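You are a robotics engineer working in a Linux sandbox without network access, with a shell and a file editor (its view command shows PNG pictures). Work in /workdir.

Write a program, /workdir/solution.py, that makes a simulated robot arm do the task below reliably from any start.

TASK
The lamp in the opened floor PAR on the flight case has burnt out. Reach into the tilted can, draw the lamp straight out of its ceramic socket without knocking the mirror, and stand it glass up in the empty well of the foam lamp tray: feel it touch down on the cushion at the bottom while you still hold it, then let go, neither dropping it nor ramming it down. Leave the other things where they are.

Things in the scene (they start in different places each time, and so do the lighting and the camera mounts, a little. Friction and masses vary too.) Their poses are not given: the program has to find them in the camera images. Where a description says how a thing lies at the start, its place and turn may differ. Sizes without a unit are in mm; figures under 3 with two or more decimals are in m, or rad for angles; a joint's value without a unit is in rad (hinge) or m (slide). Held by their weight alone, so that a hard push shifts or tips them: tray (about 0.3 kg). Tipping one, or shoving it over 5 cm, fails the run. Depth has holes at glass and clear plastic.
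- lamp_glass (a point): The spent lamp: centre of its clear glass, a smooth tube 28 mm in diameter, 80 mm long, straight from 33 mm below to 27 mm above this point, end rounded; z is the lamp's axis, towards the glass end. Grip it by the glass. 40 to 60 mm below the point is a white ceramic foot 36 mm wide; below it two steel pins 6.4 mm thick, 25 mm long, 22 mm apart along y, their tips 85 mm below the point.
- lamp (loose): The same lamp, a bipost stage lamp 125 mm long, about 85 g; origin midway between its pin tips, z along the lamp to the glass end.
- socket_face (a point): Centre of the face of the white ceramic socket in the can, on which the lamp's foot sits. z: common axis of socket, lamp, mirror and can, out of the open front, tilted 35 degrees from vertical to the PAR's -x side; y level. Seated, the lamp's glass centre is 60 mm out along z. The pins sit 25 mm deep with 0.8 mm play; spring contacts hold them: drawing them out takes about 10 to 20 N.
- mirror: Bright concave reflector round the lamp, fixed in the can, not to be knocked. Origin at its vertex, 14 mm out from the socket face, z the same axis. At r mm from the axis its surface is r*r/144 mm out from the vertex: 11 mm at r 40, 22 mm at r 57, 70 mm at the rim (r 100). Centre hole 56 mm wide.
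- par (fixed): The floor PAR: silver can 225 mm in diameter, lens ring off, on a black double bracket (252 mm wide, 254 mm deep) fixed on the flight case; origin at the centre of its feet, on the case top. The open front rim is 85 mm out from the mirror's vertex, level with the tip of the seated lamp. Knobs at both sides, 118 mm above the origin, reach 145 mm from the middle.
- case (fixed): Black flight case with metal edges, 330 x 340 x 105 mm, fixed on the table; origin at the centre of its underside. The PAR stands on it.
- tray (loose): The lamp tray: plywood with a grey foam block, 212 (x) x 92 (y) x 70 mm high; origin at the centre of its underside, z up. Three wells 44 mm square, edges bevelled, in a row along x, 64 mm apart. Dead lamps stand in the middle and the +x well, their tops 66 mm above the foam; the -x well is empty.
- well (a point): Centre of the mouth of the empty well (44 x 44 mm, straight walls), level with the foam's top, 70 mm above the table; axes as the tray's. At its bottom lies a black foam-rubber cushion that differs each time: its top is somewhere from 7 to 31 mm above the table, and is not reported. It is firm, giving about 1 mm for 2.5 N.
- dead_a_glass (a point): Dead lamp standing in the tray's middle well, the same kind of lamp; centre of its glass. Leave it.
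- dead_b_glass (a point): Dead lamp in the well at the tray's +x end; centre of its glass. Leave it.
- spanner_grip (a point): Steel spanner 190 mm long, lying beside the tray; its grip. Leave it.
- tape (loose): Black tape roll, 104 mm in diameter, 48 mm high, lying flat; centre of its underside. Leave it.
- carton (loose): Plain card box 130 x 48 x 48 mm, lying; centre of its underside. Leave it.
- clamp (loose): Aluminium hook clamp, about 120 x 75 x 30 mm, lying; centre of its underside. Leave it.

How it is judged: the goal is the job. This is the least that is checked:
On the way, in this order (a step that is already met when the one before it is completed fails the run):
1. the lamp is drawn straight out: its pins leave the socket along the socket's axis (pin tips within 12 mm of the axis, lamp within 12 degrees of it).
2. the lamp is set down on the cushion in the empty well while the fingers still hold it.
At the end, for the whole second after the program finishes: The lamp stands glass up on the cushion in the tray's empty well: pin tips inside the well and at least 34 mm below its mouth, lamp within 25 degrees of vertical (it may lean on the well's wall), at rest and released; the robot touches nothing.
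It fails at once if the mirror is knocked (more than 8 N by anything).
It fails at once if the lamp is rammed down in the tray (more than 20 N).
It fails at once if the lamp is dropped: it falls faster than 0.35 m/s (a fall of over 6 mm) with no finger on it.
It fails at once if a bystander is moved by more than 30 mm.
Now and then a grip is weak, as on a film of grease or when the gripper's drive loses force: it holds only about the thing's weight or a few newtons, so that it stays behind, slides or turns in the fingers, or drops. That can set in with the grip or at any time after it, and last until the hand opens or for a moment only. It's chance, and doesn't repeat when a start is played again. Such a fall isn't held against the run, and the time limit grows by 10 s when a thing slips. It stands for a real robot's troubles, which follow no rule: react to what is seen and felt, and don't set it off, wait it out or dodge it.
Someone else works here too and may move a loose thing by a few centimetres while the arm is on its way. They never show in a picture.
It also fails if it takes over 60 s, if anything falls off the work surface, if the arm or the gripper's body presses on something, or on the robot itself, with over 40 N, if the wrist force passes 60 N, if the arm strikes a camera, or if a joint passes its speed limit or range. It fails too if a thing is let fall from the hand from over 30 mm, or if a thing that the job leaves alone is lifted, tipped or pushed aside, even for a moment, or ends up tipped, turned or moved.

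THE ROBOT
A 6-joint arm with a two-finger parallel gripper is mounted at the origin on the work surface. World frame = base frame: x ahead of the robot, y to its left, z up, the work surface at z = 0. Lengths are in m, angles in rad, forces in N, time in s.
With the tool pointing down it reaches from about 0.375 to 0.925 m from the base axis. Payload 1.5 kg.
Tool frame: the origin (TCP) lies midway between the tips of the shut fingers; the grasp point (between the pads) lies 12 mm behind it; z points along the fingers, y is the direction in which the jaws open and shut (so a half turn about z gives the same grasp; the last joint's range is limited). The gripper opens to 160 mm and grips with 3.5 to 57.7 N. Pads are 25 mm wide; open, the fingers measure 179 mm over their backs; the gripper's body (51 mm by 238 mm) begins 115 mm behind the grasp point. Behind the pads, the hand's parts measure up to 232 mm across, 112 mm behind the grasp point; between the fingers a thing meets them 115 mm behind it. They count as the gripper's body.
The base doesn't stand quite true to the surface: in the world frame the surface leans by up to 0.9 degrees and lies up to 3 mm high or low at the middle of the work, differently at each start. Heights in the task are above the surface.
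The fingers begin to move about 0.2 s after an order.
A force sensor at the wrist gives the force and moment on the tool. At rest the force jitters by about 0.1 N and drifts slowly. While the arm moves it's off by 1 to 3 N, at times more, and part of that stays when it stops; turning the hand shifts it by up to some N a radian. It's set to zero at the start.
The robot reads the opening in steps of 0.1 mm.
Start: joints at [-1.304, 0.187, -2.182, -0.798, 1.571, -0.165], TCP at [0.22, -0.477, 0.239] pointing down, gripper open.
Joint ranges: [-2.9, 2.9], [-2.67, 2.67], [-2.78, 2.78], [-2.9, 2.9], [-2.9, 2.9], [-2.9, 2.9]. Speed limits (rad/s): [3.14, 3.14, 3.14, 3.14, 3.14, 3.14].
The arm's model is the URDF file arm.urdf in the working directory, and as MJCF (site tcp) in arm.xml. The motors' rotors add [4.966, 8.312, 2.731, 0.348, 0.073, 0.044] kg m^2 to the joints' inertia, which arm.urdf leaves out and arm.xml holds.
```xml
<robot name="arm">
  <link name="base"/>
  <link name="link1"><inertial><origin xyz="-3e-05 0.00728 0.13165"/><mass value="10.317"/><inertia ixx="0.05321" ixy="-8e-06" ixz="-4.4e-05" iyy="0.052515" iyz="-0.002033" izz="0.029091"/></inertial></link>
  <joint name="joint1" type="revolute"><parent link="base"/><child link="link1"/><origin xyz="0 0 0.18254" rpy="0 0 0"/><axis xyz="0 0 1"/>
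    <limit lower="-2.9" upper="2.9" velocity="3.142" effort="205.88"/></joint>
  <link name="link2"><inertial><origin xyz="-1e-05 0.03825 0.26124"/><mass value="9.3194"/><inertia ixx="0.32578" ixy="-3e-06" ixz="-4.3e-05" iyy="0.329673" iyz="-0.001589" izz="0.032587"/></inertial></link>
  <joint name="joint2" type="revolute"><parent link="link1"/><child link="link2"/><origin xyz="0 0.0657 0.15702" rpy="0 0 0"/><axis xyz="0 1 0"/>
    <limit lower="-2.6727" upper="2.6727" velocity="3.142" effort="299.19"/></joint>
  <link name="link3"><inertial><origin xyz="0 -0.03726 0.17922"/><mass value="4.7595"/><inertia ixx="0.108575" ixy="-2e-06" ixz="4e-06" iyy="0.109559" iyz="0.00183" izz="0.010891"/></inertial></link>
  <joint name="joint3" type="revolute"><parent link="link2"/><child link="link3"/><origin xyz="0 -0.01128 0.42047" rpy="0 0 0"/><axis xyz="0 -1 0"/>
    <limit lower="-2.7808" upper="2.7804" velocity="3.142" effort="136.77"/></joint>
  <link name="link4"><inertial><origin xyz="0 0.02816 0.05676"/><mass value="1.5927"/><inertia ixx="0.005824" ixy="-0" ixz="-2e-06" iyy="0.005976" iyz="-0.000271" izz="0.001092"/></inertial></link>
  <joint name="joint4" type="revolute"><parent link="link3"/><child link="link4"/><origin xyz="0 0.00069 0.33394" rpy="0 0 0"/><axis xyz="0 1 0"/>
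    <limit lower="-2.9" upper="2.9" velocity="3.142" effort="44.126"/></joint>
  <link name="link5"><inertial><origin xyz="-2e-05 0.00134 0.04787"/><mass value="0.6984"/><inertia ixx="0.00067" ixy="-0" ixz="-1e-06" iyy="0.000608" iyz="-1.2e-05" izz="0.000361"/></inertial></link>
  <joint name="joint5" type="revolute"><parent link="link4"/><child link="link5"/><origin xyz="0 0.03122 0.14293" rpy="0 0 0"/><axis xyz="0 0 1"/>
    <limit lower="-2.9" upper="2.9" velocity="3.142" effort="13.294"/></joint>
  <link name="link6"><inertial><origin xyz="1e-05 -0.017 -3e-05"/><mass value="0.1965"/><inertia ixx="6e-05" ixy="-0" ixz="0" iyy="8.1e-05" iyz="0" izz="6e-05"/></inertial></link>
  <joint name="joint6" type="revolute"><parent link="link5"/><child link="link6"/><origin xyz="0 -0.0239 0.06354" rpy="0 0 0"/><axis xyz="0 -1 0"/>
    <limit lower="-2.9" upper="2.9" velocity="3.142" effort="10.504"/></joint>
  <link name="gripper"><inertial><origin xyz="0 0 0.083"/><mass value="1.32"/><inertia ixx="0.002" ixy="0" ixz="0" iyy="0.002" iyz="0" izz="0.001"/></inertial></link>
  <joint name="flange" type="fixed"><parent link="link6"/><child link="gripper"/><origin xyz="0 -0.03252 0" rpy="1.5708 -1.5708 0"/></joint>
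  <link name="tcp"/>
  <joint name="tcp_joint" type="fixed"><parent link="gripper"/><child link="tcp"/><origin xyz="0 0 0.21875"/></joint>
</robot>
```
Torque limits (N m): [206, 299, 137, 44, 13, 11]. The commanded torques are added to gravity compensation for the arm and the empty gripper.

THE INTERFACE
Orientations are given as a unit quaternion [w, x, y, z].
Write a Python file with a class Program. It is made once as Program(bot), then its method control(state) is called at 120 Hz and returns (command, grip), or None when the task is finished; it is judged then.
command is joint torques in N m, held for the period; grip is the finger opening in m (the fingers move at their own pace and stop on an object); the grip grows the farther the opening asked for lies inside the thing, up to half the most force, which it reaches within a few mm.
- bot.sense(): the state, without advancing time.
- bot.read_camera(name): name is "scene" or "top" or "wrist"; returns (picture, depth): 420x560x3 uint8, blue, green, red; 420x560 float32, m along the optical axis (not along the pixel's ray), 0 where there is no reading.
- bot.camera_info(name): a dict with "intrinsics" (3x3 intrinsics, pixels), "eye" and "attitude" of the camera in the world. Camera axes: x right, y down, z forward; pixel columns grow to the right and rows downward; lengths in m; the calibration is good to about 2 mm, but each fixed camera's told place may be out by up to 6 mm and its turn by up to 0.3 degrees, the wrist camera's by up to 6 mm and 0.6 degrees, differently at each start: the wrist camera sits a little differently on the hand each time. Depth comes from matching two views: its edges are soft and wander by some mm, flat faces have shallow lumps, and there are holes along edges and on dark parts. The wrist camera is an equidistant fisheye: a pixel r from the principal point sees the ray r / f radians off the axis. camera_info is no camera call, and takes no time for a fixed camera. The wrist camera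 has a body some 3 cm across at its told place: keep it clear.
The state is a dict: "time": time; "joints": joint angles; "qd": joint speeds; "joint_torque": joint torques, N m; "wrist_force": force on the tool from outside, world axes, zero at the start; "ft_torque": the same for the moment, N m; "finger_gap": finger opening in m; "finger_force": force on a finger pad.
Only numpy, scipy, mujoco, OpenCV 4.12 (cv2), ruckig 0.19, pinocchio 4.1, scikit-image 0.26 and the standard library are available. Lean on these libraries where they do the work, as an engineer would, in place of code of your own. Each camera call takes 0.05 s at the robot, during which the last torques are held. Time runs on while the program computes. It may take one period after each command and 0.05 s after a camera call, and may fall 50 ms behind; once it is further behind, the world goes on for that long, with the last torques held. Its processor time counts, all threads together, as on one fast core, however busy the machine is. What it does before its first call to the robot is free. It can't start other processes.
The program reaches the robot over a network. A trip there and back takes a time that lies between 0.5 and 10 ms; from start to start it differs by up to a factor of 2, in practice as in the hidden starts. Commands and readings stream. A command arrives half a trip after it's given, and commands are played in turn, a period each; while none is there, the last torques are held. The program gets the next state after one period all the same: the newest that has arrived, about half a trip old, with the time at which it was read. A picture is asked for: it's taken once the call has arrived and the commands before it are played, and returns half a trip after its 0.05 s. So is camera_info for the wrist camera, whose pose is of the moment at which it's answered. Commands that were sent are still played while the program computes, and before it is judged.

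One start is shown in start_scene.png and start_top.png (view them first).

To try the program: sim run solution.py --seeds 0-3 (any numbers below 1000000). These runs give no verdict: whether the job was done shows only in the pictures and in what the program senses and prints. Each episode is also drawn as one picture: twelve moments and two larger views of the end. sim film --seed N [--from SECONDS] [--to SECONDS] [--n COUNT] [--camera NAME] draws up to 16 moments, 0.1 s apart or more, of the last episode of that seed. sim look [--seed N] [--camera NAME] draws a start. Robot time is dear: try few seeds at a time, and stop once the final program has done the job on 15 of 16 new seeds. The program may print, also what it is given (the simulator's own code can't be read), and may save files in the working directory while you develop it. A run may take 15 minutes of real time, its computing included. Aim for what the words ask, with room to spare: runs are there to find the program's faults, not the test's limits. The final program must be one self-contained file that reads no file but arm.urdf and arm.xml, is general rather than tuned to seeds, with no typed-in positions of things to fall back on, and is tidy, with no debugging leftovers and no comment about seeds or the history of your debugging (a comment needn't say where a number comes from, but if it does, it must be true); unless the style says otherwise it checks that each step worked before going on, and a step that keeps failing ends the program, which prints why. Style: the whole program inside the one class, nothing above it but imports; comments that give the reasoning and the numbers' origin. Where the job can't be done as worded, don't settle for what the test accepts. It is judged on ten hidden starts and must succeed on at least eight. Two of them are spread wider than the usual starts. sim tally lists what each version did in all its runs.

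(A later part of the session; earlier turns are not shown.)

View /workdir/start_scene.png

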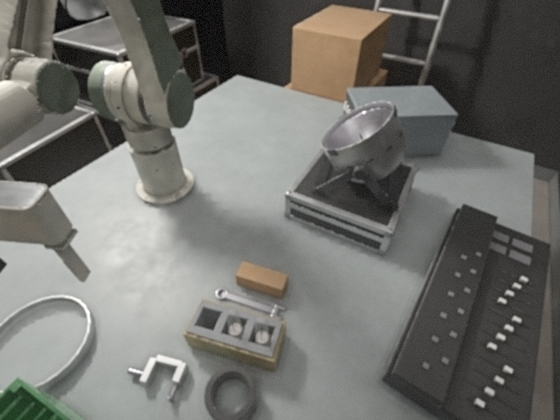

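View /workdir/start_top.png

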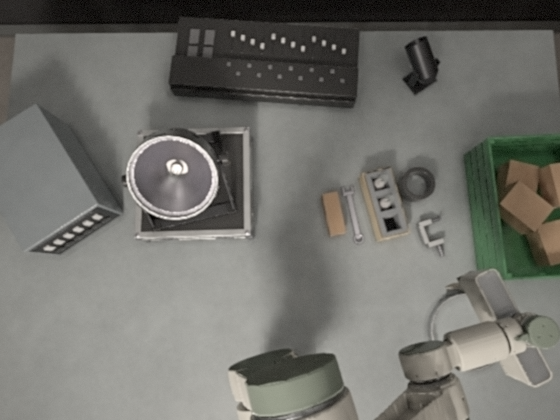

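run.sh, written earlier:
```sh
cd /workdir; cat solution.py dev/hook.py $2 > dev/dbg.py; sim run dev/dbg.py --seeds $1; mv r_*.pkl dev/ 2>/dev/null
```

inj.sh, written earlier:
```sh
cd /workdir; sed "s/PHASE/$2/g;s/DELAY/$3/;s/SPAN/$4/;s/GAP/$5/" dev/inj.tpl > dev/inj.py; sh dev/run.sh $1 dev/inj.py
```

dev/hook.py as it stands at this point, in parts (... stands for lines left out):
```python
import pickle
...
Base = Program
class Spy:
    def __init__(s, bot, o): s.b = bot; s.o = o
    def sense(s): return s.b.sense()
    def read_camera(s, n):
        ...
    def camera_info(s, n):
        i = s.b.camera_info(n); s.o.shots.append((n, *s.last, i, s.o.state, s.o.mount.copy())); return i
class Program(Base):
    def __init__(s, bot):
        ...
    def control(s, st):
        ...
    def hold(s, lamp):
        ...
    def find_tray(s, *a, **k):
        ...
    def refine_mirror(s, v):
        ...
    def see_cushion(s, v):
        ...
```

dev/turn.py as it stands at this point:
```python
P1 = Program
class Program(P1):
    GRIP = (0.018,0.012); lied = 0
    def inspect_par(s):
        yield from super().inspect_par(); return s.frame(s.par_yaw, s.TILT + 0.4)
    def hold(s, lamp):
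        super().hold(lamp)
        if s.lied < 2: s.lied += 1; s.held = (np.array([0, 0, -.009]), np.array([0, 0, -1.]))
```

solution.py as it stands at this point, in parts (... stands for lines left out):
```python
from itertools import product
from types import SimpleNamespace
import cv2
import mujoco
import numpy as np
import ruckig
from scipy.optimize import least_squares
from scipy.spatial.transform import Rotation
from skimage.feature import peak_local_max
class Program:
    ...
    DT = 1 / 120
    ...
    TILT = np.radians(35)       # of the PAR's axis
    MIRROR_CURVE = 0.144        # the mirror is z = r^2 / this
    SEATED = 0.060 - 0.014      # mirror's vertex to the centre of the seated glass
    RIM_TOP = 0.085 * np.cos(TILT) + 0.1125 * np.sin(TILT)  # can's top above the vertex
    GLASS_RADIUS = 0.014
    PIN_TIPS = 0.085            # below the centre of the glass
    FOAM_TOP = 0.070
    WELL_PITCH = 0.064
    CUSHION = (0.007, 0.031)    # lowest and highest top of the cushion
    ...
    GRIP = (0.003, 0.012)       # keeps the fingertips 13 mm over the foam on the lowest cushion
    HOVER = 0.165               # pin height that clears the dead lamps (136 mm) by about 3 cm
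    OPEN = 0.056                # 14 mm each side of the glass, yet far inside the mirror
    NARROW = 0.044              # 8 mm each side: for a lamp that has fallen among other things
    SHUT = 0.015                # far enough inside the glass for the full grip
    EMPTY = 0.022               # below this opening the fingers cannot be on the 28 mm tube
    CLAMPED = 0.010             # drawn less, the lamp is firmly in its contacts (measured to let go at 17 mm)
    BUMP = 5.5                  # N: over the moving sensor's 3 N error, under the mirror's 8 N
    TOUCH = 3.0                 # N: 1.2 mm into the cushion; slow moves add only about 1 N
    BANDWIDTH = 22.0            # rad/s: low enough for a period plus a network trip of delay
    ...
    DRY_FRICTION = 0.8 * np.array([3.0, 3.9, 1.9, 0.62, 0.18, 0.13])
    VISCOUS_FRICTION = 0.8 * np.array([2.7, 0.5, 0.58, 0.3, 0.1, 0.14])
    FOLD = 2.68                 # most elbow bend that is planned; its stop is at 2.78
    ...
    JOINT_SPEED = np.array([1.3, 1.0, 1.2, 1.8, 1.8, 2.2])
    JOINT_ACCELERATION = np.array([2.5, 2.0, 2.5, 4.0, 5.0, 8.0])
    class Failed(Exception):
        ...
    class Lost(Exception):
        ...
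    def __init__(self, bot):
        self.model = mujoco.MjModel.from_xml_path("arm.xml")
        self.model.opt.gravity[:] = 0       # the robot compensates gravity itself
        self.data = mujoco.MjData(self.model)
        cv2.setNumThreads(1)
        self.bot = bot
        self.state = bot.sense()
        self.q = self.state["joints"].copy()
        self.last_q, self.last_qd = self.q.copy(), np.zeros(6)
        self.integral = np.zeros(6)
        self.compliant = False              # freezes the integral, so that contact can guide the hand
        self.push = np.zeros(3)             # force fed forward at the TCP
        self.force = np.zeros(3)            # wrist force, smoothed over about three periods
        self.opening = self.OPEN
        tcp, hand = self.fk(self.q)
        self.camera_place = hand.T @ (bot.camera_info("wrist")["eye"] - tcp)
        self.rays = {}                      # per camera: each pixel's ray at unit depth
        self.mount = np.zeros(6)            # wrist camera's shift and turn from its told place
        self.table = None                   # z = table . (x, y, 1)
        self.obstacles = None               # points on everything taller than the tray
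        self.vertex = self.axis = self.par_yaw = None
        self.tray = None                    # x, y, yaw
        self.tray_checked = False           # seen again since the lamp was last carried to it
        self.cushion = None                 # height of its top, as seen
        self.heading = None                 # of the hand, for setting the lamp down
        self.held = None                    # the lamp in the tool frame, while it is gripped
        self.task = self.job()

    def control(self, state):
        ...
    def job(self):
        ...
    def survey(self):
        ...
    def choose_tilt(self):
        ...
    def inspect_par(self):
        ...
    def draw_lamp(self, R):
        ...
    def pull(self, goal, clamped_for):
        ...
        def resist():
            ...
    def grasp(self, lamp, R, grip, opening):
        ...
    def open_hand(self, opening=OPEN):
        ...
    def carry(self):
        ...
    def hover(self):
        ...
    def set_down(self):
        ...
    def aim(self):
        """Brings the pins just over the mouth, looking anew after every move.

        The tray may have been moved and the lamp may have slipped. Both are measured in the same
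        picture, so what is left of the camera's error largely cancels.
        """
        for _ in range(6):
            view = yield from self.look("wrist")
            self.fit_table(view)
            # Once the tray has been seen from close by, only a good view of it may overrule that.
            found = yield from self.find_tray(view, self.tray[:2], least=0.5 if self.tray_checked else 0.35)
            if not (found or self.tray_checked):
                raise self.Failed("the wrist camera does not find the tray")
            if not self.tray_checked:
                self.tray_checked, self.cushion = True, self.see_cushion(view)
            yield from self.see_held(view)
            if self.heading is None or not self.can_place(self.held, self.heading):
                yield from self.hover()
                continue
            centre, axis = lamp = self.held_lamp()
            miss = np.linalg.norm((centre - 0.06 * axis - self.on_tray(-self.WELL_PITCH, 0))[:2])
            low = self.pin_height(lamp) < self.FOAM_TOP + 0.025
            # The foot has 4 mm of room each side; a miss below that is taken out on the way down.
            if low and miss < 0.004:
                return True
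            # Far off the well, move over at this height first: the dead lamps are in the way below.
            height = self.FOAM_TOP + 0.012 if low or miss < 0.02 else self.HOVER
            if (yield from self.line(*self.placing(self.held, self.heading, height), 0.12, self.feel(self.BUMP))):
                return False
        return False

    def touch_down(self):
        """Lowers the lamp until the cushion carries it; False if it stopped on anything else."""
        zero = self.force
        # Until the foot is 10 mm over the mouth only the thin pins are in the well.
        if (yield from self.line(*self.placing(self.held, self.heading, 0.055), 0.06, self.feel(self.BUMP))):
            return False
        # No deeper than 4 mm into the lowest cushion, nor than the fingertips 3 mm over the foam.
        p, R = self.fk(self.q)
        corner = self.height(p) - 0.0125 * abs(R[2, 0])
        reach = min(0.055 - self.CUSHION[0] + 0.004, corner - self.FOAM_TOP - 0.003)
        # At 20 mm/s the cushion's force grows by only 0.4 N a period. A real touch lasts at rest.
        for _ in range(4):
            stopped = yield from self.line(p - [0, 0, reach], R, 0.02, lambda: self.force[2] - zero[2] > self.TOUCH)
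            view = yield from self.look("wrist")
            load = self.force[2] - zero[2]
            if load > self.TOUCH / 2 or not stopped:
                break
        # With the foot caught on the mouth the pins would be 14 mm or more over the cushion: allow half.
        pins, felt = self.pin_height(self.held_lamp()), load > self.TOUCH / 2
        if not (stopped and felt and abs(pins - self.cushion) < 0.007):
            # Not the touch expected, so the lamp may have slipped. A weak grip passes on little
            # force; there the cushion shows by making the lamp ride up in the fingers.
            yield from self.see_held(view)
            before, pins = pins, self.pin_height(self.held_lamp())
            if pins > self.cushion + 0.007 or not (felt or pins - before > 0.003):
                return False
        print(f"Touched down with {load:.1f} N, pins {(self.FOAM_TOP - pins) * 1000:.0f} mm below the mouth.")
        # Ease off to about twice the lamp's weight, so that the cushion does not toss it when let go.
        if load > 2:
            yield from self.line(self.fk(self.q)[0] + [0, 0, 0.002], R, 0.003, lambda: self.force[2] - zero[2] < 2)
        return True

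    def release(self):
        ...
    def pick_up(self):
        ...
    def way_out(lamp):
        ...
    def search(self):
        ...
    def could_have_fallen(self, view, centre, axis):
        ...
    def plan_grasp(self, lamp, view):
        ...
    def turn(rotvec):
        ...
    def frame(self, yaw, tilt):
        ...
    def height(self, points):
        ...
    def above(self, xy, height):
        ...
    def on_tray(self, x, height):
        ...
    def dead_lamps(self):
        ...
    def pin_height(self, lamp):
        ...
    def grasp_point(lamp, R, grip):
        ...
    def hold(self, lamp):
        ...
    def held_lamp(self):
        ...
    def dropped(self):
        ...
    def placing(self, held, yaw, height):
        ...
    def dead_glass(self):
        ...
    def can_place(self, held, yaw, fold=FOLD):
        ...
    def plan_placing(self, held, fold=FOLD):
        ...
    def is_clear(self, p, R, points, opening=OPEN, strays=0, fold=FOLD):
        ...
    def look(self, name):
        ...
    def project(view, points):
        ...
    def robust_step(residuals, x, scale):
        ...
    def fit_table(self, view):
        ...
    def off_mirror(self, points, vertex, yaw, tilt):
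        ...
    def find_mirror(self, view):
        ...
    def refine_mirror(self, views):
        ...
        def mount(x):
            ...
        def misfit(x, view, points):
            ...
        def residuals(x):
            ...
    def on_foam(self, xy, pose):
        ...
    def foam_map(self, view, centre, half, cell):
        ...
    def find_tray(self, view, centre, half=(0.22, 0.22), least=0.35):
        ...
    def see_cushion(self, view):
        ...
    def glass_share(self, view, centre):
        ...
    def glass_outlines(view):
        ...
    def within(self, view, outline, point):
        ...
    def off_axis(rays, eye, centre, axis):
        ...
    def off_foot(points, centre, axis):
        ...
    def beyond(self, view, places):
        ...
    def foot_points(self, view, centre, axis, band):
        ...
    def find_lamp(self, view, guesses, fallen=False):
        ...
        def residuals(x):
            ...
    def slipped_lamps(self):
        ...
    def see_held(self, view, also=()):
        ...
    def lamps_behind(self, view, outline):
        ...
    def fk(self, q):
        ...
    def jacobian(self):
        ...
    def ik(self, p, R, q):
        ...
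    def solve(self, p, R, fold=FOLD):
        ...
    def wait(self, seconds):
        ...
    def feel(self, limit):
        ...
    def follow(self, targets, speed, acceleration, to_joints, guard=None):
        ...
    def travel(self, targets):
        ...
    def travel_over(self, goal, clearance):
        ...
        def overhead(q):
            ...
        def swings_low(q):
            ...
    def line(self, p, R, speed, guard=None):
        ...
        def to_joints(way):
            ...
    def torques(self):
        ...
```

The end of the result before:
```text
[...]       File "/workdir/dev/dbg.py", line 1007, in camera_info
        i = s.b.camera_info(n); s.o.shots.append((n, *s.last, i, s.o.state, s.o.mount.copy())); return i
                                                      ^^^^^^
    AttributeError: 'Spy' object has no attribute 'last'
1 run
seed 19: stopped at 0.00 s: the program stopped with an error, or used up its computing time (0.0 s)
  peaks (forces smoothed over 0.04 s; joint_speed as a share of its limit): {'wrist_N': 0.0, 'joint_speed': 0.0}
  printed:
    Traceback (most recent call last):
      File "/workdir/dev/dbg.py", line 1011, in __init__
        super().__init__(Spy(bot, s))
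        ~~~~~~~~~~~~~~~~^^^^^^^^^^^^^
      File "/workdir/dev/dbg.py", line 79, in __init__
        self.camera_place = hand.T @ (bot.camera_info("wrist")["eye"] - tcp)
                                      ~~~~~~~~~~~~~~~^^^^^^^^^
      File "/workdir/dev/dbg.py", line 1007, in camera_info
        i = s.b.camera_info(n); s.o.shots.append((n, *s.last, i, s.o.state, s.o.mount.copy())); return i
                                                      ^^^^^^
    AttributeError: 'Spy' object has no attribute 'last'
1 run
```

```bash
cd /workdir/dev; python3 - <<'E'
s=open('hook.py').read()
s=s.replace("        i = s.b.camera_info(n); s.o","        if not hasattr(s, 'last'): return s.b.camera_info(n)\n        i = s.b.camera_info(n); s.o")
open('hook.py','w').write(s)
E
sh weak.sh 19 pull 0.25 0 0.0281 | tee o.txt; grep -q Traceback o.txt || { sh weak.sh 19 pull 0.5 0 0.0277; sh run.sh 15 dev/turn.py; sh inj.sh 19 pull 0.5 0.5 0.04; }
```

```text
seed 19: ran (25.9 s, 0.05 s of it while the program computed)
  peaks (forces smoothed over 0.04 s; joint_speed as a share of its limit): {'wrist_N': 7.27, 'joint_speed': 0.71}
  printed:
    0.47 tray True [0.475  0.1857 0.0198]
    4.72 par [ 0.5871 -0.3464  0.2141] -0.166 [-0.2441  3.2882  0.      0.3437 -3.3533  0.    ]
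    7.39 held [ 0.1  0.3 -8.9] [-6.9 -0.1] gap 27.3 f 28.8
    8.87 held [ 0.6 -0.1 10.8] [-8. -0.] gap 28.1 f 0.9
    The grip slipped with the lamp 13 mm out; pulling on.
    9.71 held [-4.1 -0.  20.3] [-11.5  -0. ] gap 28.1 f 0.1
    The grip slipped with the lamp 13 mm out; gripping again.
    11.93 held [ 0.3  0.  -9. ] [-10.7   0.6] gap 27.3 f 28.8
    13.53 held [ 0.6  0.3 -6.4] [-11.1  -0. ] gap 27.3 f 28.8
    18.67 tray True [0.4722 0.1786 0.0208]
    cushion seen 43 below
    18.70 held [ 0.6  0.1 -6.8] [-11.1   0. ] gap 27.3 f 28.8
    20.08 tray True [0.4718 0.1786 0.0185]
    20.12 held [ 0.5 -0.1 -6.5] [-11.1   0.1] gap 27.3 f 28.8
    Touched down with 4.2 N, pins 45 mm below the mouth.
    Done: the lamp stands in the well.
    log 68014 24.55
seed 19 drawn, picture: /workdir/pics/film_55_19.png
1 run
seed 19: ran (20.38 s, 0.06 s of it while the program computed)
  peaks (forces smoothed over 0.04 s; joint_speed as a share of its limit): {'wrist_N': 7.27, 'joint_speed': 0.71}
  printed:
    0.47 tray True [0.475  0.1857 0.0198]
    4.72 par [ 0.5871 -0.3464  0.2141] -0.166 [-0.2441  3.2882  0.      0.3437 -3.3533  0.    ]
    7.39 held [ 0.1  0.3 -8.9] [-6.9 -0.1] gap 27.3 f 28.8
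    8.83 held [-0.   0.4 -8.1] [-6.9 -0.1] gap 27.8 f 5.4
    13.17 tray True [0.4719 0.1791 0.0215]
    cushion seen 43 below
    13.20 held [ 0.1  0.1 -8.4] [-7.1  0. ] gap 27.8 f 5.4
    14.59 tray True [0.4715 0.1789 0.0166]
    14.62 held [ 0.1  0.  -8.5] [-7.  0.] gap 27.8 f 5.4
    Touched down with 3.9 N, pins 45 mm below the mouth.
    Done: the lamp stands in the well.
    log 68014 19.025
seed 19 drawn, picture: /workdir/pics/film_56_19.png
1 run
seed 15: ran (25.74 s, 0.06 s of it while the program computed)
  peaks (forces smoothed over 0.04 s; joint_speed as a share of its limit): {'wrist_N': 6.96, 'joint_speed': 0.71}
  printed:
    0.47 tray True [ 0.6438 -0.2951  3.0236]
    5.47 par [0.6413 0.2489 0.2194] -0.088 [-1.3203  5.6092  0.     -0.2557  0.8627  0.    ]
    8.75 held [-7.2  0.1  4.7] [23. -0.] gap 27.2 f 28.8
    13.26 held [-0.4 -0.   7. ] [1.6 0. ] gap 27.2 f 28.8
    17.71 tray True [ 0.6438 -0.3012 -0.1072]
    cushion seen 53 below
    17.74 held [-1.5 -0.1  7.5] [4.1 0. ] gap 27.2 f 28.8
    19.16 tray True [ 0.6434 -0.3012 -0.1137]
    19.19 held [-1.  -0.1  6.7] [ 4.1 -0. ] gap 27.2 f 28.8
    Touched down with 4.2 N, pins 55 mm below the mouth.
    Done: the lamp stands in the well.
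    log 82387 24.3833
seed 15 drawn, picture: /workdir/pics/film_57_15.png
1 run
seed 19: ran (31.98 s, 0.09 s of it while the program computed)
  peaks (forces smoothed over 0.04 s; joint_speed as a share of its limit): {'wrist_N': 7.27, 'joint_speed': 0.71}
  printed:
    0.47 tray True [0.475  0.1857 0.0198]
    4.72 par [ 0.5871 -0.3464  0.2141] -0.166 [-0.2441  3.2882  0.      0.3437 -3.3533  0.    ]
    7.39 held [ 0.1  0.3 -8.9] [-6.9 -0.1] gap 27.3 f 28.8
    The lamp got away; looking for it.
    12.57 tray True [0.4759 0.1732 0.0037]
    12.71 found (array([ 0.5293, -0.3375,  0.2454]), array([-0.8175,  0.1275,  0.5616]))
    12.72 plan [ 0.8175 -0.1275 -0.5616] ((0.003, 0.012), array([-1.0998,  0.8204, -2.5963, -2.5578,  2.3059,  2.4809]))
    18.86 held [-0.   0.1 -8.8] [3.  0.1] gap 27.3 f 28.8
    24.64 tray True [0.4704 0.1784 0.009 ]
    cushion seen 43 below
    24.68 held [ 2.5 -0.1 -7. ] [-1.4  0. ] gap 27.3 f 28.8
    26.27 tray True [0.4708 0.1779 0.0094]
    26.30 held [ 2.5  0.1 -7. ] [-1.3  0. ] gap 27.3 f 28.8
    Touched down with 3.9 N, pins 44 mm below the mouth.
    Done: the lamp stands in the well.
    log 68014 30.5917
seed 19 drawn, picture: /workdir/pics/film_58_19.png
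1 run
```

```bash
cd /workdir/dev; sed -i 's/if s.lied < 2: s.lied += 1; s.held/s.lied += 1\n        if s.lied == 2: s.held/' turn.py; sh run.sh 15 dev/turn.py; cd ..; sed -n 165,235p solution.py
```

```bash
cd /workdir; sed -n '455,$p' solution.py | head -c 29500; awk 'length>120{print FNR": "length}' solution.py
```

```text
seed 15: ran (26.91 s, 0.12 s of it while the program computed)
  peaks (forces smoothed over 0.04 s; joint_speed as a share of its limit): {'wrist_N': 6.53, 'joint_speed': 0.71}
  printed:
    0.47 tray True [ 0.6438 -0.2951  3.0236]
    5.47 par [0.6413 0.2489 0.2194] -0.088 [-1.3203  5.6092  0.     -0.2557  0.8627  0.    ]
    8.75 held [-7.2  0.1  4.7] [23. -0.] gap 27.2 f 28.8
    10.68 held [-9.5 -0.6  5.9] [24.2  0. ] gap 27.2 f 28.9
    15.57 tray True [ 0.6441 -0.3013 -0.1086]
    cushion seen 53 below
    16.07 held [-9.5 -0.2  5.8] [24.6  0. ] gap 27.2 f 28.8
    17.98 tray True [ 0.641  -0.2999 -0.1143]
    18.48 held [-9.  -0.2  4.9] [24.6 -0. ] gap 27.2 f 28.8
    19.93 tray True [ 0.6417 -0.3    -0.1237]
    20.48 held [-8.9  0.3  4.9] [24.5 -0.1] gap 27.2 f 28.8
    Touched down with 3.1 N, pins 55 mm below the mouth.
    Done: the lamp stands in the well.
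    log 82387 25.5333
seed 15 drawn, picture: /workdir/pics/film_59_15.png
1 run
        yield from self.travel_over(turned, 0.06)
        views = [(yield from self.look("wrist"))]
        yield from self.travel([square])
        views.append((yield from self.look("wrist")))
        yield from self.refine_mirror(views)
        if self.glass_share(views[1], self.vertex + self.SEATED * self.axis) < 0.5:
            raise self.Failed("no lamp glass at the centre of the mirror")
        return self.frame(self.par_yaw, tilt)

    def draw_lamp(self, R):
        seat, drawn, regrip = self.vertex + self.SEATED * self.axis, 0.0, True
        lamp = (seat, self.axis)
        for _ in range(6):
            if regrip:
                yield from self.grasp(lamp, R, self.GRIP, self.OPEN)
            # The pins are 25 mm long; at 32 mm they are out even after a little slip. Fingers that
            # have slipped have less glass left to slide on, so they pull in short steps.
            goal = 0.032 if regrip else drawn + 0.009
            yield from self.pull(seat + goal * self.axis, self.CLAMPED - drawn)
            yield from self.see_held((yield from self.look("wrist")), also=[lamp])
            centre, axis = self.held_lamp()
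            before, drawn = drawn, np.clip((centre - seat) @ self.axis, 0, 0.04)
            # With 0.8 mm of play, a lamp that sits askew has left the socket too.
            if drawn > 0.025 or (drawn > self.CLAMPED and axis @ self.axis < np.cos(np.radians(12))):
                # 120 mm from its seat the pin tips are about level with the can's rim.
                p, R = self.fk(self.q)
                yield from self.line(p + (0.12 - drawn) * self.axis, R, 0.16)
                return
            # Where the lamp might topple, let go only if it no longer follows at all.
            regrip = drawn < self.CLAMPED or drawn - before < 0.003
            print(f"The grip slipped with the lamp {drawn * 1000:.0f} mm out;",
                  "gripping again." if regrip else "pulling on.")
            if regrip:
                # Partly drawn, it sags by some degrees when let go.
                yield from self.open_hand()
                lamp = (yield from self.find_lamp((yield from self.look("wrist")), [(centre, axis)]))
                if lamp is None or lamp[1] @ self.axis < np.cos(np.radians(20)):
                    raise self.Lost
        raise self.Failed("the lamp stayed in its socket through six pulls")

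    def pull(self, goal, clamped_for):
        """Pulls until the glass's centre is at `goal`, with the lamp along the socket's axis.

        Stops at a jam, or if the grip gives way within the first `clamped_for` of the way.
        """
        zero, (p, R) = self.force, self.fk(self.q)

        def resist():
            # Feeding most of the contacts' drag forward keeps the soft wrist from bending off the axis.
            drag = (zero - self.force) @ self.axis
            self.push += 0.3 * (0.85 * np.clip(drag, 0, 25) * self.axis - self.push)
            early = (self.fk(self.q)[0] - p) @ self.axis < clamped_for
            # 35 N is far more than the 20 N stated; 14 N on a pad is half of the full grip.
            return drag > 35 or (early and self.state["finger_force"] < 14)

        straight = Rotation.align_vectors([self.axis], [R @ self.held[1]])[0].as_matrix() @ R
        try:
            yield from self.line(goal - straight @ self.held[0], straight, 0.03, resist)
        finally:
            self.push, self.compliant = np.zeros(3), False

    def grasp(self, lamp, R, grip, opening):
        p = self.grasp_point(lamp, R, grip)
        yield from self.open_hand(opening)
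        # The last 20 mm go slowly, so that a bump is stopped before it becomes a knock.
        stages = [(p - 0.02 * R[:, 2], 0.12)] if np.linalg.norm(p - self.fk(self.q)[0]) > 0.04 else []
        for target, speed in stages + [(p, 0.04)]:
            if (yield from self.line(target, R, speed, self.feel(self.BUMP))):
                raise self.Failed("the fingers met something on their way to the glass")
        yield from self.wait(0.1)
        self.opening, self.compliant = self.SHUT, True
```

```text
            if all(self.is_clear(point, R, points, self.NARROW, strays=5) for point in path):
                if (yield from self.plan_placing((R.T @ (centre - p), R.T @ axis))) is not None:
                    return R, grip, self.solve(path[2], R)
        raise self.Failed("the lamp fell where the hand cannot get a usable grip on it")

    # ------------------------------------------------------------------ geometry and planning

    @staticmethod
    def turn(rotvec):
        return cv2.Rodrigues(np.array(rotvec, float))[0]

    def frame(self, yaw, tilt):
        """The hand square to the table, camera towards `yaw`, fingers swung that way by `tilt`."""
        lean = self.turn([self.table[1], -self.table[0], 0])
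        return lean @ self.turn([0, 0, yaw]) @ self.turn([0, -tilt, 0]) @ np.diag([1.0, -1, -1])

    def height(self, points):
        return points[..., 2] - points[..., :2] @ self.table[:2] - self.table[2]

    def above(self, xy, height):
        return np.concatenate([xy, (xy @ self.table[:2] + self.table[2] + height)[..., None]], -1)

    def on_tray(self, x, height):
        return self.above(self.tray[:2] + x * np.array([np.cos(self.tray[2]), np.sin(self.tray[2])]), height)

    def dead_lamps(self):
        """The centres of their glass: 40 mm below their tops, which are 66 mm over the foam."""
        return np.array([self.on_tray(x, self.FOAM_TOP + 0.026) for x in (0, self.WELL_PITCH)])

    def pin_height(self, lamp):
        return self.height(lamp[0] - self.PIN_TIPS * lamp[1])

    @staticmethod
    def grasp_point(lamp, R, grip):
        return lamp[0] + grip[0] * lamp[1] + grip[1] * R[:, 2]

    def hold(self, lamp):
        p, R = self.fk(self.state["joints"])
        self.held = R.T @ (lamp[0] - p), R.T @ lamp[1]

    def held_lamp(self):
        p, R = self.fk(self.state["joints"])
        return p + R @ self.held[0], R @ self.held[1]

    def dropped(self):
        return self.held is not None and self.state["finger_gap"] < self.EMPTY

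    def placing(self, held, yaw, height):
        """The pose that has the lamp upright on the well's axis with its pin tips at `height`."""
        R = self.frame(yaw, 0) @ Rotation.align_vectors([[0, 0, -1]], [held[1]])[0].as_matrix()
        return self.on_tray(-self.WELL_PITCH, height) - R @ (held[0] - self.PIN_TIPS * held[1]), R

    def dead_glass(self):
        """Points on the dead lamps' glass, which depth does not show, with 3 mm for their lean."""
        angle, z = np.meshgrid(np.linspace(0, 2 * np.pi, 36), np.linspace(-0.02, 0.04, 20))
        radius = self.GLASS_RADIUS + 0.003
        tube = np.c_[radius * np.cos(angle.ravel()), radius * np.sin(angle.ravel()), z.ravel()]
        return np.vstack([centre + tube for centre in self.dead_lamps()])

    def can_place(self, held, yaw, fold=FOLD):
        points = np.vstack([self.obstacles, self.dead_glass()])
        return all(self.is_clear(*self.placing(held, yaw, height), points, fold=fold)
                   for height in (self.CUSHION[0], self.FOAM_TOP, self.HOVER))

    def plan_placing(self, held, fold=FOLD):
        """The heading nearest to the tray's own, from which the camera sees the whole tray."""
        for swing in sorted(np.radians(np.arange(-165, 181, 15)), key=abs):
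            if self.can_place(held, self.tray[2] + swing, fold):
                return self.tray[2] + swing
            yield
        return None

    def is_clear(self, p, R, points, opening=OPEN, strays=0, fold=FOLD):
        """Whether the pose is in reach with the open hand and the wrist clear of all but `strays` points."""
        q = self.solve(p, R, fold)
        if q is None:
            return False
        local = (points - p) @ R
        x, y, back = abs(local[:, 0]), abs(local[:, 1]), -local[:, 2]
        # The stated sizes, with 2 mm to spare at the fingers and 10 mm at the body and the camera.
        inside = (x < 0.0145) & (y < opening / 2 + 0.012) & (back > -0.002) & (back < 0.125)
        inside |= (x < 0.036) & (y < 0.129) & (back > 0.114) & (back < 0.23)
        inside |= np.linalg.norm(local - self.camera_place, axis=1) < 0.025
        self.fk(q)
        wrist = self.data.xpos[4:7]
        for joint in wrist:
            inside |= np.linalg.norm(points - joint, axis=1) < 0.08
        return inside.sum() <= strays and wrist[:, 2].min() > 0.14     # and over the low things

    # ------------------------------------------------------------------ seeing

    def look(self, name):
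        """A depth picture as points in the world. Torques are held during the call, so settle first."""
        yield from self.wait(0.12)
        _, depth = self.bot.read_camera(name)
        info = self.bot.camera_info(name)
        K, eye, fisheye = info["intrinsics"], info["eye"], name == "wrist"
        R = Rotation.from_quat(info["attitude"], scalar_first=True).as_matrix()
        if name not in self.rays:
            v, u = np.indices(depth.shape)
            xy = np.stack([u - K[0, 2], v - K[1, 2]], -1) / K[0, 0]
            if fisheye:
                angle = np.linalg.norm(xy, axis=-1, keepdims=True) + 1e-9
                xy *= np.tan(angle) / angle
            self.rays[name] = np.dstack([xy, np.ones(depth.shape)])
        tcp, hand = self.fk(self.state["joints"])
        if fisheye:
            eye, R = eye + hand @ self.mount[:3], self.turn(hand @ self.mount[3:]) @ R
        rays = (self.rays[name].reshape(-1, 3) @ R.T).reshape(*depth.shape, 3)
        view = SimpleNamespace(K=K, eye=eye, R=R, fisheye=fisheye, tcp=tcp, hand=hand, rays=rays,
                               valid=depth > 0, points=eye + rays * depth[..., None])
        yield
        return view

    @staticmethod
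    def project(view, points):
        """The points' pixels, as an index, and whether they fall inside the picture."""
        c = (points - view.eye) @ view.R
        r = np.hypot(c[..., 0], c[..., 1]) + 1e-9
        scale = view.K[0, 0] * (np.arctan2(r, c[..., 2]) / r if view.fisheye else 1 / c[..., 2])
        u = np.rint(c[..., 0] * scale + view.K[0, 2]).astype(int)
        v = np.rint(c[..., 1] * scale + view.K[1, 2]).astype(int)
        row, column = np.clip(v, 0, view.valid.shape[0] - 1), np.clip(u, 0, view.valid.shape[1] - 1)
        return (row, column), (row == v) & (column == u)

    @staticmethod
    def robust_step(residuals, x, scale):
        """One round of reweighted least squares: residuals well over `scale` count for little."""
        weights = 1 / np.hypot(1, residuals(x) / scale)
        return least_squares(lambda y: weights * residuals(y), x, method="lm", xtol=1e-3, max_nfev=40).x

    def fit_table(self, view):
        points = view.points[::6, ::6][view.valid[::6, ::6]]
        points = points[np.hypot(points[:, 0], points[:, 1]) < 1]
        basis, plane = np.c_[points[:, :2], np.ones(len(points))], np.zeros(3)
        # The first band covers the stated lean and offsets; the last is about the depth noise.
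        for band in (0.025, 0.012, 0.006, 0.004):
            near = abs(basis @ plane - points[:, 2]) < band
            if near.sum() < 100:
                raise self.Failed("too little of the table is in view")
            plane = np.linalg.lstsq(basis[near], points[near, 2])[0]
        self.table = plane

    def off_mirror(self, points, vertex, yaw, tilt):
        """The points' distances from the mirror's surface and from its axis."""
        offset = points - vertex
        z = offset @ -self.frame(yaw, tilt)[:, 2]
        r2 = np.maximum(np.einsum("ij,ij->i", offset, offset) - z * z, 0)
        return (z - r2 / self.MIRROR_CURVE) / np.sqrt(1 + 4 * r2 / self.MIRROR_CURVE ** 2), np.sqrt(r2)

    def find_mirror(self, view):
        """Tries the paraboloid on every broad patch at about the can's height (0.2 to 0.35 m)."""
        points = view.points[view.valid & (abs(self.height(view.points) - 0.28) < 0.12)]
        cell = 0.005
        tall = np.zeros((400, 400), np.uint8)       # a map of 1 m each way from the base
        tall[tuple(np.clip((points[:, :2] + 1) / cell, 0, 399).astype(int).T)] = 1
        yield
        tall = cv2.morphologyEx(tall, cv2.MORPH_CLOSE, np.ones((11, 11)))   # fills the lamp's hole
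        room = cv2.distanceTransform(tall, cv2.DIST_L2, 5) * cell
        best = 0.5                                  # a flat box top fits with about a quarter of its points
        for peak in peak_local_max(room, min_distance=12, threshold_abs=0.05, num_peaks=6):
            yield
            xy = (peak + 0.5) * cell - 1
            patch = points[np.linalg.norm(points[:, :2] - xy, axis=1) < 0.09][::5]
            if len(patch) < 200:
                continue
            slope = np.linalg.lstsq(np.c_[patch[:, :2] - xy, np.ones(len(patch))], patch[:, 2])[0]
            fit = least_squares(lambda x: self.off_mirror(patch, x[:3], x[3], self.TILT)[0],
                                [*xy, slope[2] - 0.03, np.arctan2(slope[1], slope[0])],
                                loss="cauchy", f_scale=0.003, max_nfev=20)
            share = np.mean(abs(fit.fun) < 0.004)
            if share > best:
                best, self.vertex, self.par_yaw = share, fit.x[:3], fit.x[3]
        if self.vertex is None:
            raise self.Failed("no mirror in the top camera's picture")
        self.axis = -self.frame(self.par_yaw, self.TILT)[:, 2]

    def refine_mirror(self, views):
        """Fits vertex, yaw and tilt together with the camera's sideways shift and turn on the hand."""
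        def mount(x):
            return np.r_[x[5:7], 0, x[7:9], 0]

        def misfit(x, view, points):
            shift, spin = mount(x).reshape(2, 3) @ view.hand.T
            return self.off_mirror((points - view.eye) @ self.turn(spin).T + view.eye + shift, x[:3], x[3], x[4])

        def residuals(x):
            # The last terms keep the tilt and the camera's turn near their stated values.
            return np.concatenate([misfit(x, view, patch)[0] for view, patch in zip(views, patches)]
                                  + [[x[4] - self.TILT], x[7:9]])

        x = np.r_[self.vertex, self.par_yaw, self.TILT, np.zeros(4)]
        for band in (0.025, 0.008, 0.005):      # from both cameras' errors down to the depth's lumps
            patches = []
            for view in views:
                points = view.points[::4, ::4][view.valid[::4, ::4]]
                gap, r = misfit(x, view, points)
                # Stay off the soft edges at the centre hole (r 28 mm) and the rim (r 100 mm).
                patches.append(points[(abs(gap) < band) & (r > 0.036) & (r < 0.094)])
            if min(map(len, patches)) < 300:
                raise self.Failed("the wrist camera does not find the mirror where the top camera saw it")
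            yield
            x = self.robust_step(residuals, x, band / 2)
            yield from self.wait(0.03)
        self.vertex, self.par_yaw, self.mount = x[:3], x[3], mount(x)
        self.axis = -self.frame(x[3], x[4])[:, 2]

    def on_foam(self, xy, pose):
        """How far points lie inside the tray's top face (212 x 92 mm, less three 44 mm wells)."""
        c, s = np.cos(pose[2]), np.sin(pose[2])
        local = abs((xy - pose[:2]) @ np.array([[c, -s], [s, c]]))
        x, y = local[..., 0], local[..., 1]
        wells = np.maximum(np.minimum(x, abs(x - self.WELL_PITCH)), y) - 0.022
        return np.minimum(np.minimum(0.106 - x, 0.046 - y), wells)

    def foam_map(self, view, centre, half, cell):
        """A grid at the foam's height: +1 where the camera sees a surface, -1 where it sees past, 0 if hidden."""
        xy = centre + np.stack(np.meshgrid(*(np.arange(-h, h + cell / 2, cell) for h in half), indexing="ij"), -1)
        pixel, seen = self.project(view, self.above(xy, self.FOAM_TOP))
        rise = self.height(view.points[pixel]) - self.FOAM_TOP
        return xy, np.float32(np.where(rise < -0.008, -1, rise < 0.010) * (seen & view.valid[pixel]))

    def find_tray(self, view, centre, half=(0.22, 0.22), least=0.35):
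        """Matches the top face at every turn on a coarse grid, then fits its edges on a fine one.

        The usual window allows for the tray having been moved by 10 cm. False if it is not there.
        """
        cell = 0.005
        xy, label = self.foam_map(view, centre, half, cell)
        stencil = np.stack(np.mgrid[-27:28, -27:28], -1) * cell
        best, pose = least, None                    # a tray in full view scores about 0.75
        for yaw in np.radians(np.arange(0, 180, 6)):
            inside = self.on_foam(stencil, np.array([0, 0, yaw]))
            template = np.float32(np.clip(inside / cell, -1, 1) * (inside > -3 * cell))
            score = cv2.filter2D(label, -1, template / abs(template).sum(), borderType=cv2.BORDER_CONSTANT)
            if score.max() > best:
                best, pose = score.max(), np.r_[xy.reshape(-1, 2)[score.argmax()], yaw]
            yield
        if pose is None:
            return False
        xy, label = self.foam_map(view, pose[:2], (0.13, 0.13), 0.0015)
        edge = (abs(self.on_foam(xy, pose)) < 0.009) & (label != 0)
        xy, label = xy[edge], label[edge]
        yield
        pose = least_squares(lambda x: np.tanh(self.on_foam(xy, x) / 0.002) - label, pose,
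                             x_scale=[1, 1, 10], max_nfev=10).x
        # The face looks the same after a half turn: keep the empty end where it was.
        if self.tray is not None:
            pose[2] += np.pi * round((self.tray[2] - pose[2]) / np.pi)
        self.tray = pose
        yield
        return True

    def see_cushion(self, view):
        """The cushion's height, only as a check on the touch; the highest possible if it gives no depth."""
        points = view.points[view.valid]
        near = np.linalg.norm(points[:, :2] - self.on_tray(-self.WELL_PITCH, 0)[:2], axis=1) < 0.017
        heights = self.height(points[near])
        heights = heights[heights < self.CUSHION[1] + 0.005]
        return np.clip(np.median(heights), *self.CUSHION) if len(heights) > 100 else self.CUSHION[1]

    def glass_share(self, view, centre):
        """How much of a 12 mm cube round the point has no depth, as glass has none."""
        pixel, seen = self.project(view, centre + np.stack(np.mgrid[-2:3, -2:3, -2:3], -1) * 0.003)
        return np.mean(seen & ~view.valid[pixel])

    @staticmethod
    def glass_outlines(view):
        """Outlines of the holes in the depth that are too broad to be mere edges or specks."""
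        holes = cv2.morphologyEx(np.uint8(~view.valid), cv2.MORPH_OPEN,
                                 cv2.getStructuringElement(cv2.MORPH_ELLIPSE, (9, 9)))
        return [c[:, 0] for c in cv2.findContours(holes, cv2.RETR_LIST, cv2.CHAIN_APPROX_NONE)[0]]

    def within(self, view, outline, point):
        """By how many pixels the point is seen inside the outline."""
        (row, column), _ = self.project(view, point)
        return cv2.pointPolygonTest(outline, (int(column), int(row)), True)

    @staticmethod
    def off_axis(rays, eye, centre, axis):
        """How closely unit rays pass the axis of the glass, taken as a capsule: its radius, if they graze it."""
        offset = centre - eye
        slant, along = rays @ axis, rays @ offset
        cos, sin = abs(slant), np.sqrt(1 - slant ** 2 + 1e-9)
        # The lower end is not round: the tube ends at 33 mm and narrows to a radius of about 11.5 mm
        # (measured) at 40 mm. End the capsule where its round cap reaches as far as those two edges.
        base = np.maximum(0.033 - 0.014 * (1 - cos) / sin, 0.040 - (0.014 - 0.0115 * cos) / sin)
        s = np.clip((slant * along - offset @ axis) / sin ** 2, -base, 0.027)
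        return np.linalg.norm(offset + s[:, None] * axis - (along + s * slant)[:, None] * rays, axis=1)

    @staticmethod
    def off_foot(points, centre, axis):
        """Distance from the ceramic foot: 36 mm wide, 40 to 60 mm below the centre of the glass."""
        z = (points - centre) @ axis
        r = np.linalg.norm(points - centre - z[:, None] * axis, axis=1)
        # In the wrist camera's depth its shoulder was measured to fall away from r 13 mm at about 60 degrees.
        return np.max([r - 0.018, abs(z + 0.05) - 0.01, 0.87 * (r - 0.013) + 0.5 * (z + 0.04)], axis=0)

    def beyond(self, view, places):
        """What the camera sees towards those places that have depth, and how far beyond each that is."""
        pixel, seen = self.project(view, places)
        seen &= view.valid[pixel]
        points = view.points[pixel][seen]
        return points, np.linalg.norm(points - view.eye, axis=1) - np.linalg.norm(places[seen] - view.eye, axis=1)

    def foot_points(self, view, centre, axis, band):
        """Measured points within `band` of the foot's near side, and the count of places seen through."""
        # Only the shoulder and upper half, 45 degrees each way: nearer its outline the depth is smeared.
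        side = np.cross(axis, view.eye - centre)
        side /= np.linalg.norm(side) + 1e-9
        angle = np.radians(np.linspace(-45, 45, 15))[:, None]
        out = np.cos(angle) * np.cross(side, axis) + np.sin(angle) * side
        model = centre + np.vstack([r * out - z * axis for r, z in
                                    ((0.0125, 0.040), (0.0135, 0.041), (0.015, 0.0435), (0.017, 0.047))])
        points, beyond = self.beyond(view, model)
        return points[abs(beyond) < band], np.sum(beyond > band)

    def find_lamp(self, view, guesses, fallen=False):
        """Fits the glass to its hole's outline and the foot to the depth. None if no guess leads to a lamp."""
        def residuals(x):
            centre, axis = x[:3], x[3:6] / np.linalg.norm(x[3:6])
            return np.r_[
                self.off_axis(rays, view.eye, centre, axis) - x[6],
                self.off_foot(foot, centre, axis),
                # The outline runs about 0.5 mm inside the glass, more where the fingers overlap it,
                # so its radius x[6] may give a little and the distance comes chiefly from the foot.
                3 * (x[6] - start[6]),
                # What the picture leaves open stays as guessed.
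                0.02 * (centre - start[:3]), 0.003 * (x[3:6] - start[3:6]),
                # Gripped, the lamp is about midway between the flat pads and leans towards neither.
                np.array([2 * (centre - view.tcp), 3 * axis]) @ view.hand[:, 1] * (self.held is not None),
                # From afar a slight slope does not show; lower than the can, a lying lamp is taken as level.
                x[5] * (fallen and abs(start[5]) < 0.005 and start[2] < 0.16),
                # Resting on the table on its foot and its tip, the glass has its centre 15 mm up.
                10 * min(self.height(centre) - 0.015, 0)]

        outlines = self.glass_outlines(view)
        best, lamp = 0.3, None
        for guess in guesses if outlines else []:
            outline = max(outlines, key=lambda c: self.within(view, c, guess[0]))
            rays = view.rays[outline[:, 1], outline[:, 0]]
            rays /= np.linalg.norm(rays, axis=1, keepdims=True)
            if self.held is not None:
                # The camera sits behind the +y finger, which clips the outline on that side: leave out
                # the rays that pass within 6 mm of its pad, 2 cm behind the fingertips.
                eye, way = (view.eye - view.tcp) @ view.hand, rays @ view.hand
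                rays = rays[eye[1] + way[:, 1] * (-0.02 - eye[2]) / way[:, 2] < self.GLASS_RADIUS - 0.006]
            if len(rays) < 20:
                continue
            x = start = np.r_[guess[0], guess[1], self.GLASS_RADIUS - 0.0005]
            for band, scale in ((0.02, 0.003), (0.015, 0.001), (0.01, 0.001), (0.007, 0.0007)):
                foot, _ = self.foot_points(view, x[:3], x[3:6], band)
                # Where the outline runs on into another hole it is far off, and so counts for little.
                x = self.robust_step(residuals, x, scale)
                x[3:6] /= np.linalg.norm(x[3:6])
                yield
            foot, missing = self.foot_points(view, x[:3], x[3:6], 0.007)
            # Seen end on, the glass hides the foot; that counts as even odds.
            score = np.mean(np.exp(-(residuals(x)[:len(rays)] / 0.002) ** 2))
            score *= (len(foot) + 3) / (len(foot) + missing + 6)
            # A fit that has left the guess by half the glass's length has run off to something else.
            likely = abs(x[6] - start[6]) < 0.002 and np.linalg.norm(x[:3] - start[:3]) < 0.04
            if fallen:
                likely = likely and len(foot) > 5 and self.could_have_fallen(view, x[:3], x[3:6])
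            if likely and score > best:
                best, lamp = score, (x[:3], x[3:6])
            if best > 0.7:
                break
        return lamp

    def slipped_lamps(self):
        """Where a slip can have taken the lamp: along its axis, and round the line between the pads."""
        centre, axis = self.held_lamp()
        jaws = self.fk(self.q)[1][:, 1]
        axes = [self.turn(angle * jaws) @ axis for angle in np.radians([0, 20, -20, 40, -40])]
        return [(centre - slide * a, a) for a in axes for slide in (0, 0.02, -0.015)]

    def see_held(self, view, also=()):
        """Measures the lamp in the fingers. If it is felt but not made out, the last measure stands."""
        lamp = yield from self.find_lamp(view, [*self.slipped_lamps(), *also])
        if self.dropped():
            raise self.Lost
        if lamp is not None and np.linalg.norm(lamp[0] - view.tcp) < 0.04:
            self.hold(lamp)

    def lamps_behind(self, view, outline):
        """Guesses at a lamp that would make this hole: lying or leaning either way along it, or standing."""
        ring = cv2.polylines(np.zeros(view.valid.shape, np.uint8), [outline], True, 1, 7) > 0
        around = view.points[ring & view.valid]
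        if len(around) < 20:
            return []
        rays = view.rays[outline[:, 1], outline[:, 0]]
        distance = np.percentile(np.linalg.norm(around - view.eye, axis=1), 20)
        edge = view.eye + distance * rays / np.linalg.norm(rays, axis=1, keepdims=True)
        middle = edge.mean(0)
        along = np.linalg.svd(edge - middle, full_matrices=False)[2][0]
        if not 0.02 < np.ptp(edge @ along) < 0.11:      # the glass measures 28 to 80 mm from any side
            return []
        back = (view.eye - middle) / distance
        level = np.r_[(along - back * along[2] / back[2])[:2], 0]
        level /= np.linalg.norm(level)
        return [(middle + (0.015 + 0.03 * np.sin(slope)) * back, way * np.cos(slope) * level + [0, 0, np.sin(slope)])
                for slope in np.radians([0, 40, 80]) for way in (1, -1)]

    # ------------------------------------------------------------------ moving

    def fk(self, q):
        self.data.qpos[:] = q
        mujoco.mj_kinematics(self.model, self.data)
        return self.data.site_xpos[0].copy(), self.data.site_xmat[0].reshape(3, 3).copy()

    def jacobian(self):
        """Of the TCP, at the joint angles last given to the model."""
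        J = np.zeros((6, 6))
        mujoco.mj_comPos(self.model, self.data)
        mujoco.mj_jacSite(self.model, self.data, J[:3], J[3:], 0)
        return J

    def ik(self, p, R, q):
        """Newton steps from q; None if they do not arrive."""
        for _ in range(25):
            p0, R0 = self.fk(q)
            error = np.r_[p - p0, cv2.Rodrigues(R @ R0.T)[0].ravel()]
            if error @ error < 1e-13:
                return q
            J = self.jacobian()
            step = J.T @ np.linalg.solve(J @ J.T + 1e-8 * np.eye(6), error)
            q = q + step * min(1, 0.4 / abs(step).max())
        return None

    def solve(self, p, R, fold=FOLD):
        """Joint angles with the elbow and wrist bent as at the start and with room to move, or None."""
        bearing = np.arctan2(p[1], p[0])
        roll = (np.arctan2(R[0, 1], -R[1, 1]) - bearing + np.pi) % (2 * np.pi) - np.pi
        q = self.ik(p, R, np.array([bearing, 0.2, -2.0, -0.7, np.pi / 2, -roll]))
        # The arm is singular with the elbow straight, and with joint 5 at 0 or pi.
        if q is None or abs(q).max() > 2.7 or not -fold < q[2] < -0.4 or not 0.4 < q[4] < np.pi - 0.4:
            return None
        return q

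    def wait(self, seconds):
        for _ in range(round(seconds / self.DT)):
            yield

    def feel(self, limit):
        """A guard that trips when the wrist force has changed by `limit` from what it is now."""
        zero = self.force
        return lambda: np.linalg.norm(self.force - zero) > limit

    def follow(self, targets, speed, acceleration, to_joints, guard=None):
        """Runs a jerk-limited path from targets[0] past the others to the last.

        Brakes hard if the guard trips (returns True) and normally if the lamp leaves the fingers.
        A move without a guard is meant to touch nothing: 15 N there is a collision, and the end.
        """
        stop = guard or self.feel(15)
        n = len(speed)
        planner, plan, step = ruckig.Ruckig(n, self.DT), ruckig.InputParameter(n), ruckig.OutputParameter(n)
        plan.max_velocity, plan.max_acceleration, plan.max_jerk = speed, acceleration, 10 * acceleration
        plan.synchronization = ruckig.Synchronization.Phase
        plan.current_position, plan.target_position, *later = targets
        tripped, result = False, ruckig.Result.Working
        while result == ruckig.Result.Working:
            if stop() and not tripped:
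                tripped = True
                plan.max_acceleration, plan.max_jerk = 4 * acceleration, 400 * acceleration
            if tripped or self.dropped():
                plan.control_interface, later = ruckig.ControlInterface.Velocity, []
            result = planner.update(plan, step)
            step.pass_to_input(plan)
            self.q = to_joints(np.array(step.new_position))
            # Turning towards the next target 0.3 s early rounds the corner by a few centimetres.
            if later and step.trajectory.duration - step.time < 0.3:
                plan.target_position, result = later.pop(0), ruckig.Result.Working
            yield
        if tripped and guard is None:
            raise self.Failed("the hand ran into something")
        if self.dropped():
            raise self.Lost
        return tripped

    def travel(self, targets):
        yield from self.follow([self.q] + targets, self.JOINT_SPEED, self.JOINT_ACCELERATION, lambda q: q)

    def travel_over(self, goal, clearance):
        """Up, across with the TCP `clearance` over the can's top and the hand upright, and down to the goal."""
        def overhead(q):
            p, R = self.fk(q)
            p[2] = max(p[2], self.vertex[2] + self.RIM_TOP + clearance)
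            corner = self.ik(p, Rotation.align_vectors([[0, 0, -1]], [R[:, 2]])[0].as_matrix() @ R, q)
            if corner is None:
                raise self.Failed("the way over the PAR is out of reach")
            return np.clip(corner, -2.7, 2.7)

        def swings_low(q):
            # A joint move that tilts the hand swings the fingers centimetres wide. That is
            # harmless from the can's mouth upwards; any lower, the leg must be a straight line.
            p, R = self.fk(q)
            return p[2] < self.vertex[2] + 0.11 and -R[2, 2] < np.cos(np.radians(10))

        corners = [overhead(self.q), overhead(goal)]
        if swings_low(self.q):
            yield from self.line(*self.fk(corners.pop(0)), 0.28)
        if swings_low(goal):
            yield from self.travel(corners)
            yield from self.line(*self.fk(goal), 0.28)
        else:
            yield from self.travel(corners + [goal])

    def line(self, p, R, speed, guard=None):
        """Moves the TCP straight to a pose; True if the guard stopped it."""
        p0, R0 = self.fk(self.q)
        spin = Rotation.from_matrix(R @ R0.T).as_rotvec()
        # A turn counts as the way it swings the wrist, 0.27 m behind the TCP.
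        length = np.linalg.norm(p - p0) + 0.27 * np.linalg.norm(spin) + 1e-6

        def to_joints(way):
            share = way[0] / length
            q = self.ik(p0 + share * (p - p0), self.turn(share * spin) @ R0, self.q)
            if q is None or abs(q - self.q).max() > 2.6 * self.DT or (abs(q) > self.model.jnt_range[:, 1] - 0.05).any():
                raise self.Failed("a straight move would take a joint too far or too fast")
            return q

        # At 0.6 m/s^2 the hand's own inertia shows as less than 1 N at the wrist.
        return (yield from self.follow([[0], [length]], [speed], np.array([0.6]), to_joints, guard))

    def torques(self):
        """Computed torque with PID feedback. The state is about a period old, so it meets the last reference."""
        qd = (self.q - self.last_q) / self.DT
        qdd = np.clip((qd - self.last_qd) / self.DT, -12, 12)
        error, rate = self.last_q - self.state["joints"], self.last_qd - self.state["qd"]
        self.last_q, self.last_qd = self.q, qd
        if not self.compliant:
            self.integral = np.clip(self.integral + 4 * error * self.DT, -0.02, 0.02)
        wanted = qdd + self.BANDWIDTH ** 2 * (error + self.integral) + 1.6 * self.BANDWIDTH * rate
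        self.data.qpos[:], self.data.qvel[:] = self.state["joints"], qd
        mujoco.mj_forward(self.model, self.data)
        inertial = np.zeros(6)
        mujoco.mj_mulM(self.model, self.data, inertial, wanted)
        friction = sel
```

```bash
cd /workdir; python3 - <<'E'
s=open('solution.py').read()
def rep(a,b):
    global s
    assert s.count(a)==1,(s.count(a),a); s=s.replace(a,b)
rep('''                lamp = (yield from self.find_lamp((yield from self.look("wrist")), [(centre, axis)]))
                if lamp is None or lamp[1] @ self.axis < np.cos(np.radians(20)):''','''                view = yield from self.look("wrist")
                lamp = (yield from self.find_lamp(view, [(centre, axis)])) or (centre, axis)
                if self.glass_share(view, lamp[0]) < 0.9 or lamp[1] @ self.axis < np.cos(np.radians(20)):''')
rep('''        print(f"Touched down with {load:.1f} N, pins {(self.FOAM_TOP - pins) * 1000:.0f} mm below the mouth.")''',
'''        print(f"Touched down with {load:.1f} N, pins {(self.FOAM_TOP - pins) * 1000:.0f} mm below the mouth",
              f"(cushion expected at {(self.FOAM_TOP - self.cushion) * 1000:.0f} mm).")''')
rep('''        self.obstacles = None               # points on everything taller than the tray''','''        self.obstacles = None               # points on all that is taller than the tray, and the scene camera''')
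rep('''        wrist = self.data.xpos[4:7]
''','''        wrist = self.data.xpos[4:7]         # joints 4 to 6, each taken as a ball of 8 cm radius
''')
rep('''        return inside.sum() <= strays and wrist[:, 2].min() > 0.14     # and over the low things''','''        # Tape, carton and clamp (up to 48 mm) need not be among the points, so the balls stay above them.
        return inside.sum() <= strays and wrist[:, 2].min() > 0.14''')
open('solution.py','w').write(s)
E
cat > dev/grease.py <<'E'
P1 = Program
class Program(P1):
    on = False; over = False
    def pull(s, *a):
        if not s.on:
            s.on = True; yield from s.wait(0.4)
        yield from super().pull(*a)
    def carry(s):
        s.tray = s.tray + [0.035, -0.03, 0.2]; yield from super().carry()
    def control(s, st):
        weak = s.on and not s.over
        r = super().control(dict(st, finger_force=28.8) if weak else st)
        if r is not None and weak:
            s.over = r[1] > .03; return r[0], max(r[1], .0281)
        return r
E
sh dev/run.sh 12 dev/grease.py
```

```text
seed 12: ran (26.82 s, 0.07 s of it while the program computed)
  peaks (forces smoothed over 0.04 s; joint_speed as a share of its limit): {'wrist_N': 7.51, 'joint_speed': 0.71}
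  printed:
    0.47 tray True [0.5405 0.2393 2.866 ]
    4.36 par [ 0.4818 -0.201   0.2226] -0.254 [-3.6702  0.4724  0.     -1.0638  0.7832  0.    ]
    7.03 held [ 0.9 -0.1 -9. ] [-21.  -0.] gap 27.3 f 28.9
    8.87 held [12.6 -0.2 21.2] [-19.9  -0. ] gap 28.1 f 28.8
    The grip slipped with the lamp 0 mm out; gripping again.
    11.06 held [ 0.9  0.1 -9.1] [-20.1  -0.1] gap 27.3 f 28.8
    12.64 held [ 1.1  0.2 -9.3] [-20.  -0.] gap 27.3 f 28.8
    17.77 tray True [ 0.5439  0.2355 -0.2716]
    cushion seen 55 below
    17.80 held [ 0.9 -0.1 -9.2] [-20.2   0. ] gap 27.3 f 28.8
    18.97 tray True [ 0.5451  0.2367 -0.2676]
    19.00 held [ 1.2  0.1 -9.1] [-20.1   0. ] gap 27.3 f 28.8
    20.44 tray True [ 0.5444  0.2368 -0.2683]
    20.48 held [ 1.2 -0.  -9.6] [-20.   0.] gap 27.3 f 28.8
    Touched down with 4.1 N, pins 57 mm below the mouth (cushion expected at 55 mm).
    Done: the lamp stands in the well.
    log 11167 25.45
seed 12 drawn, picture: /workdir/pics/film_60_12.png
1 run
```

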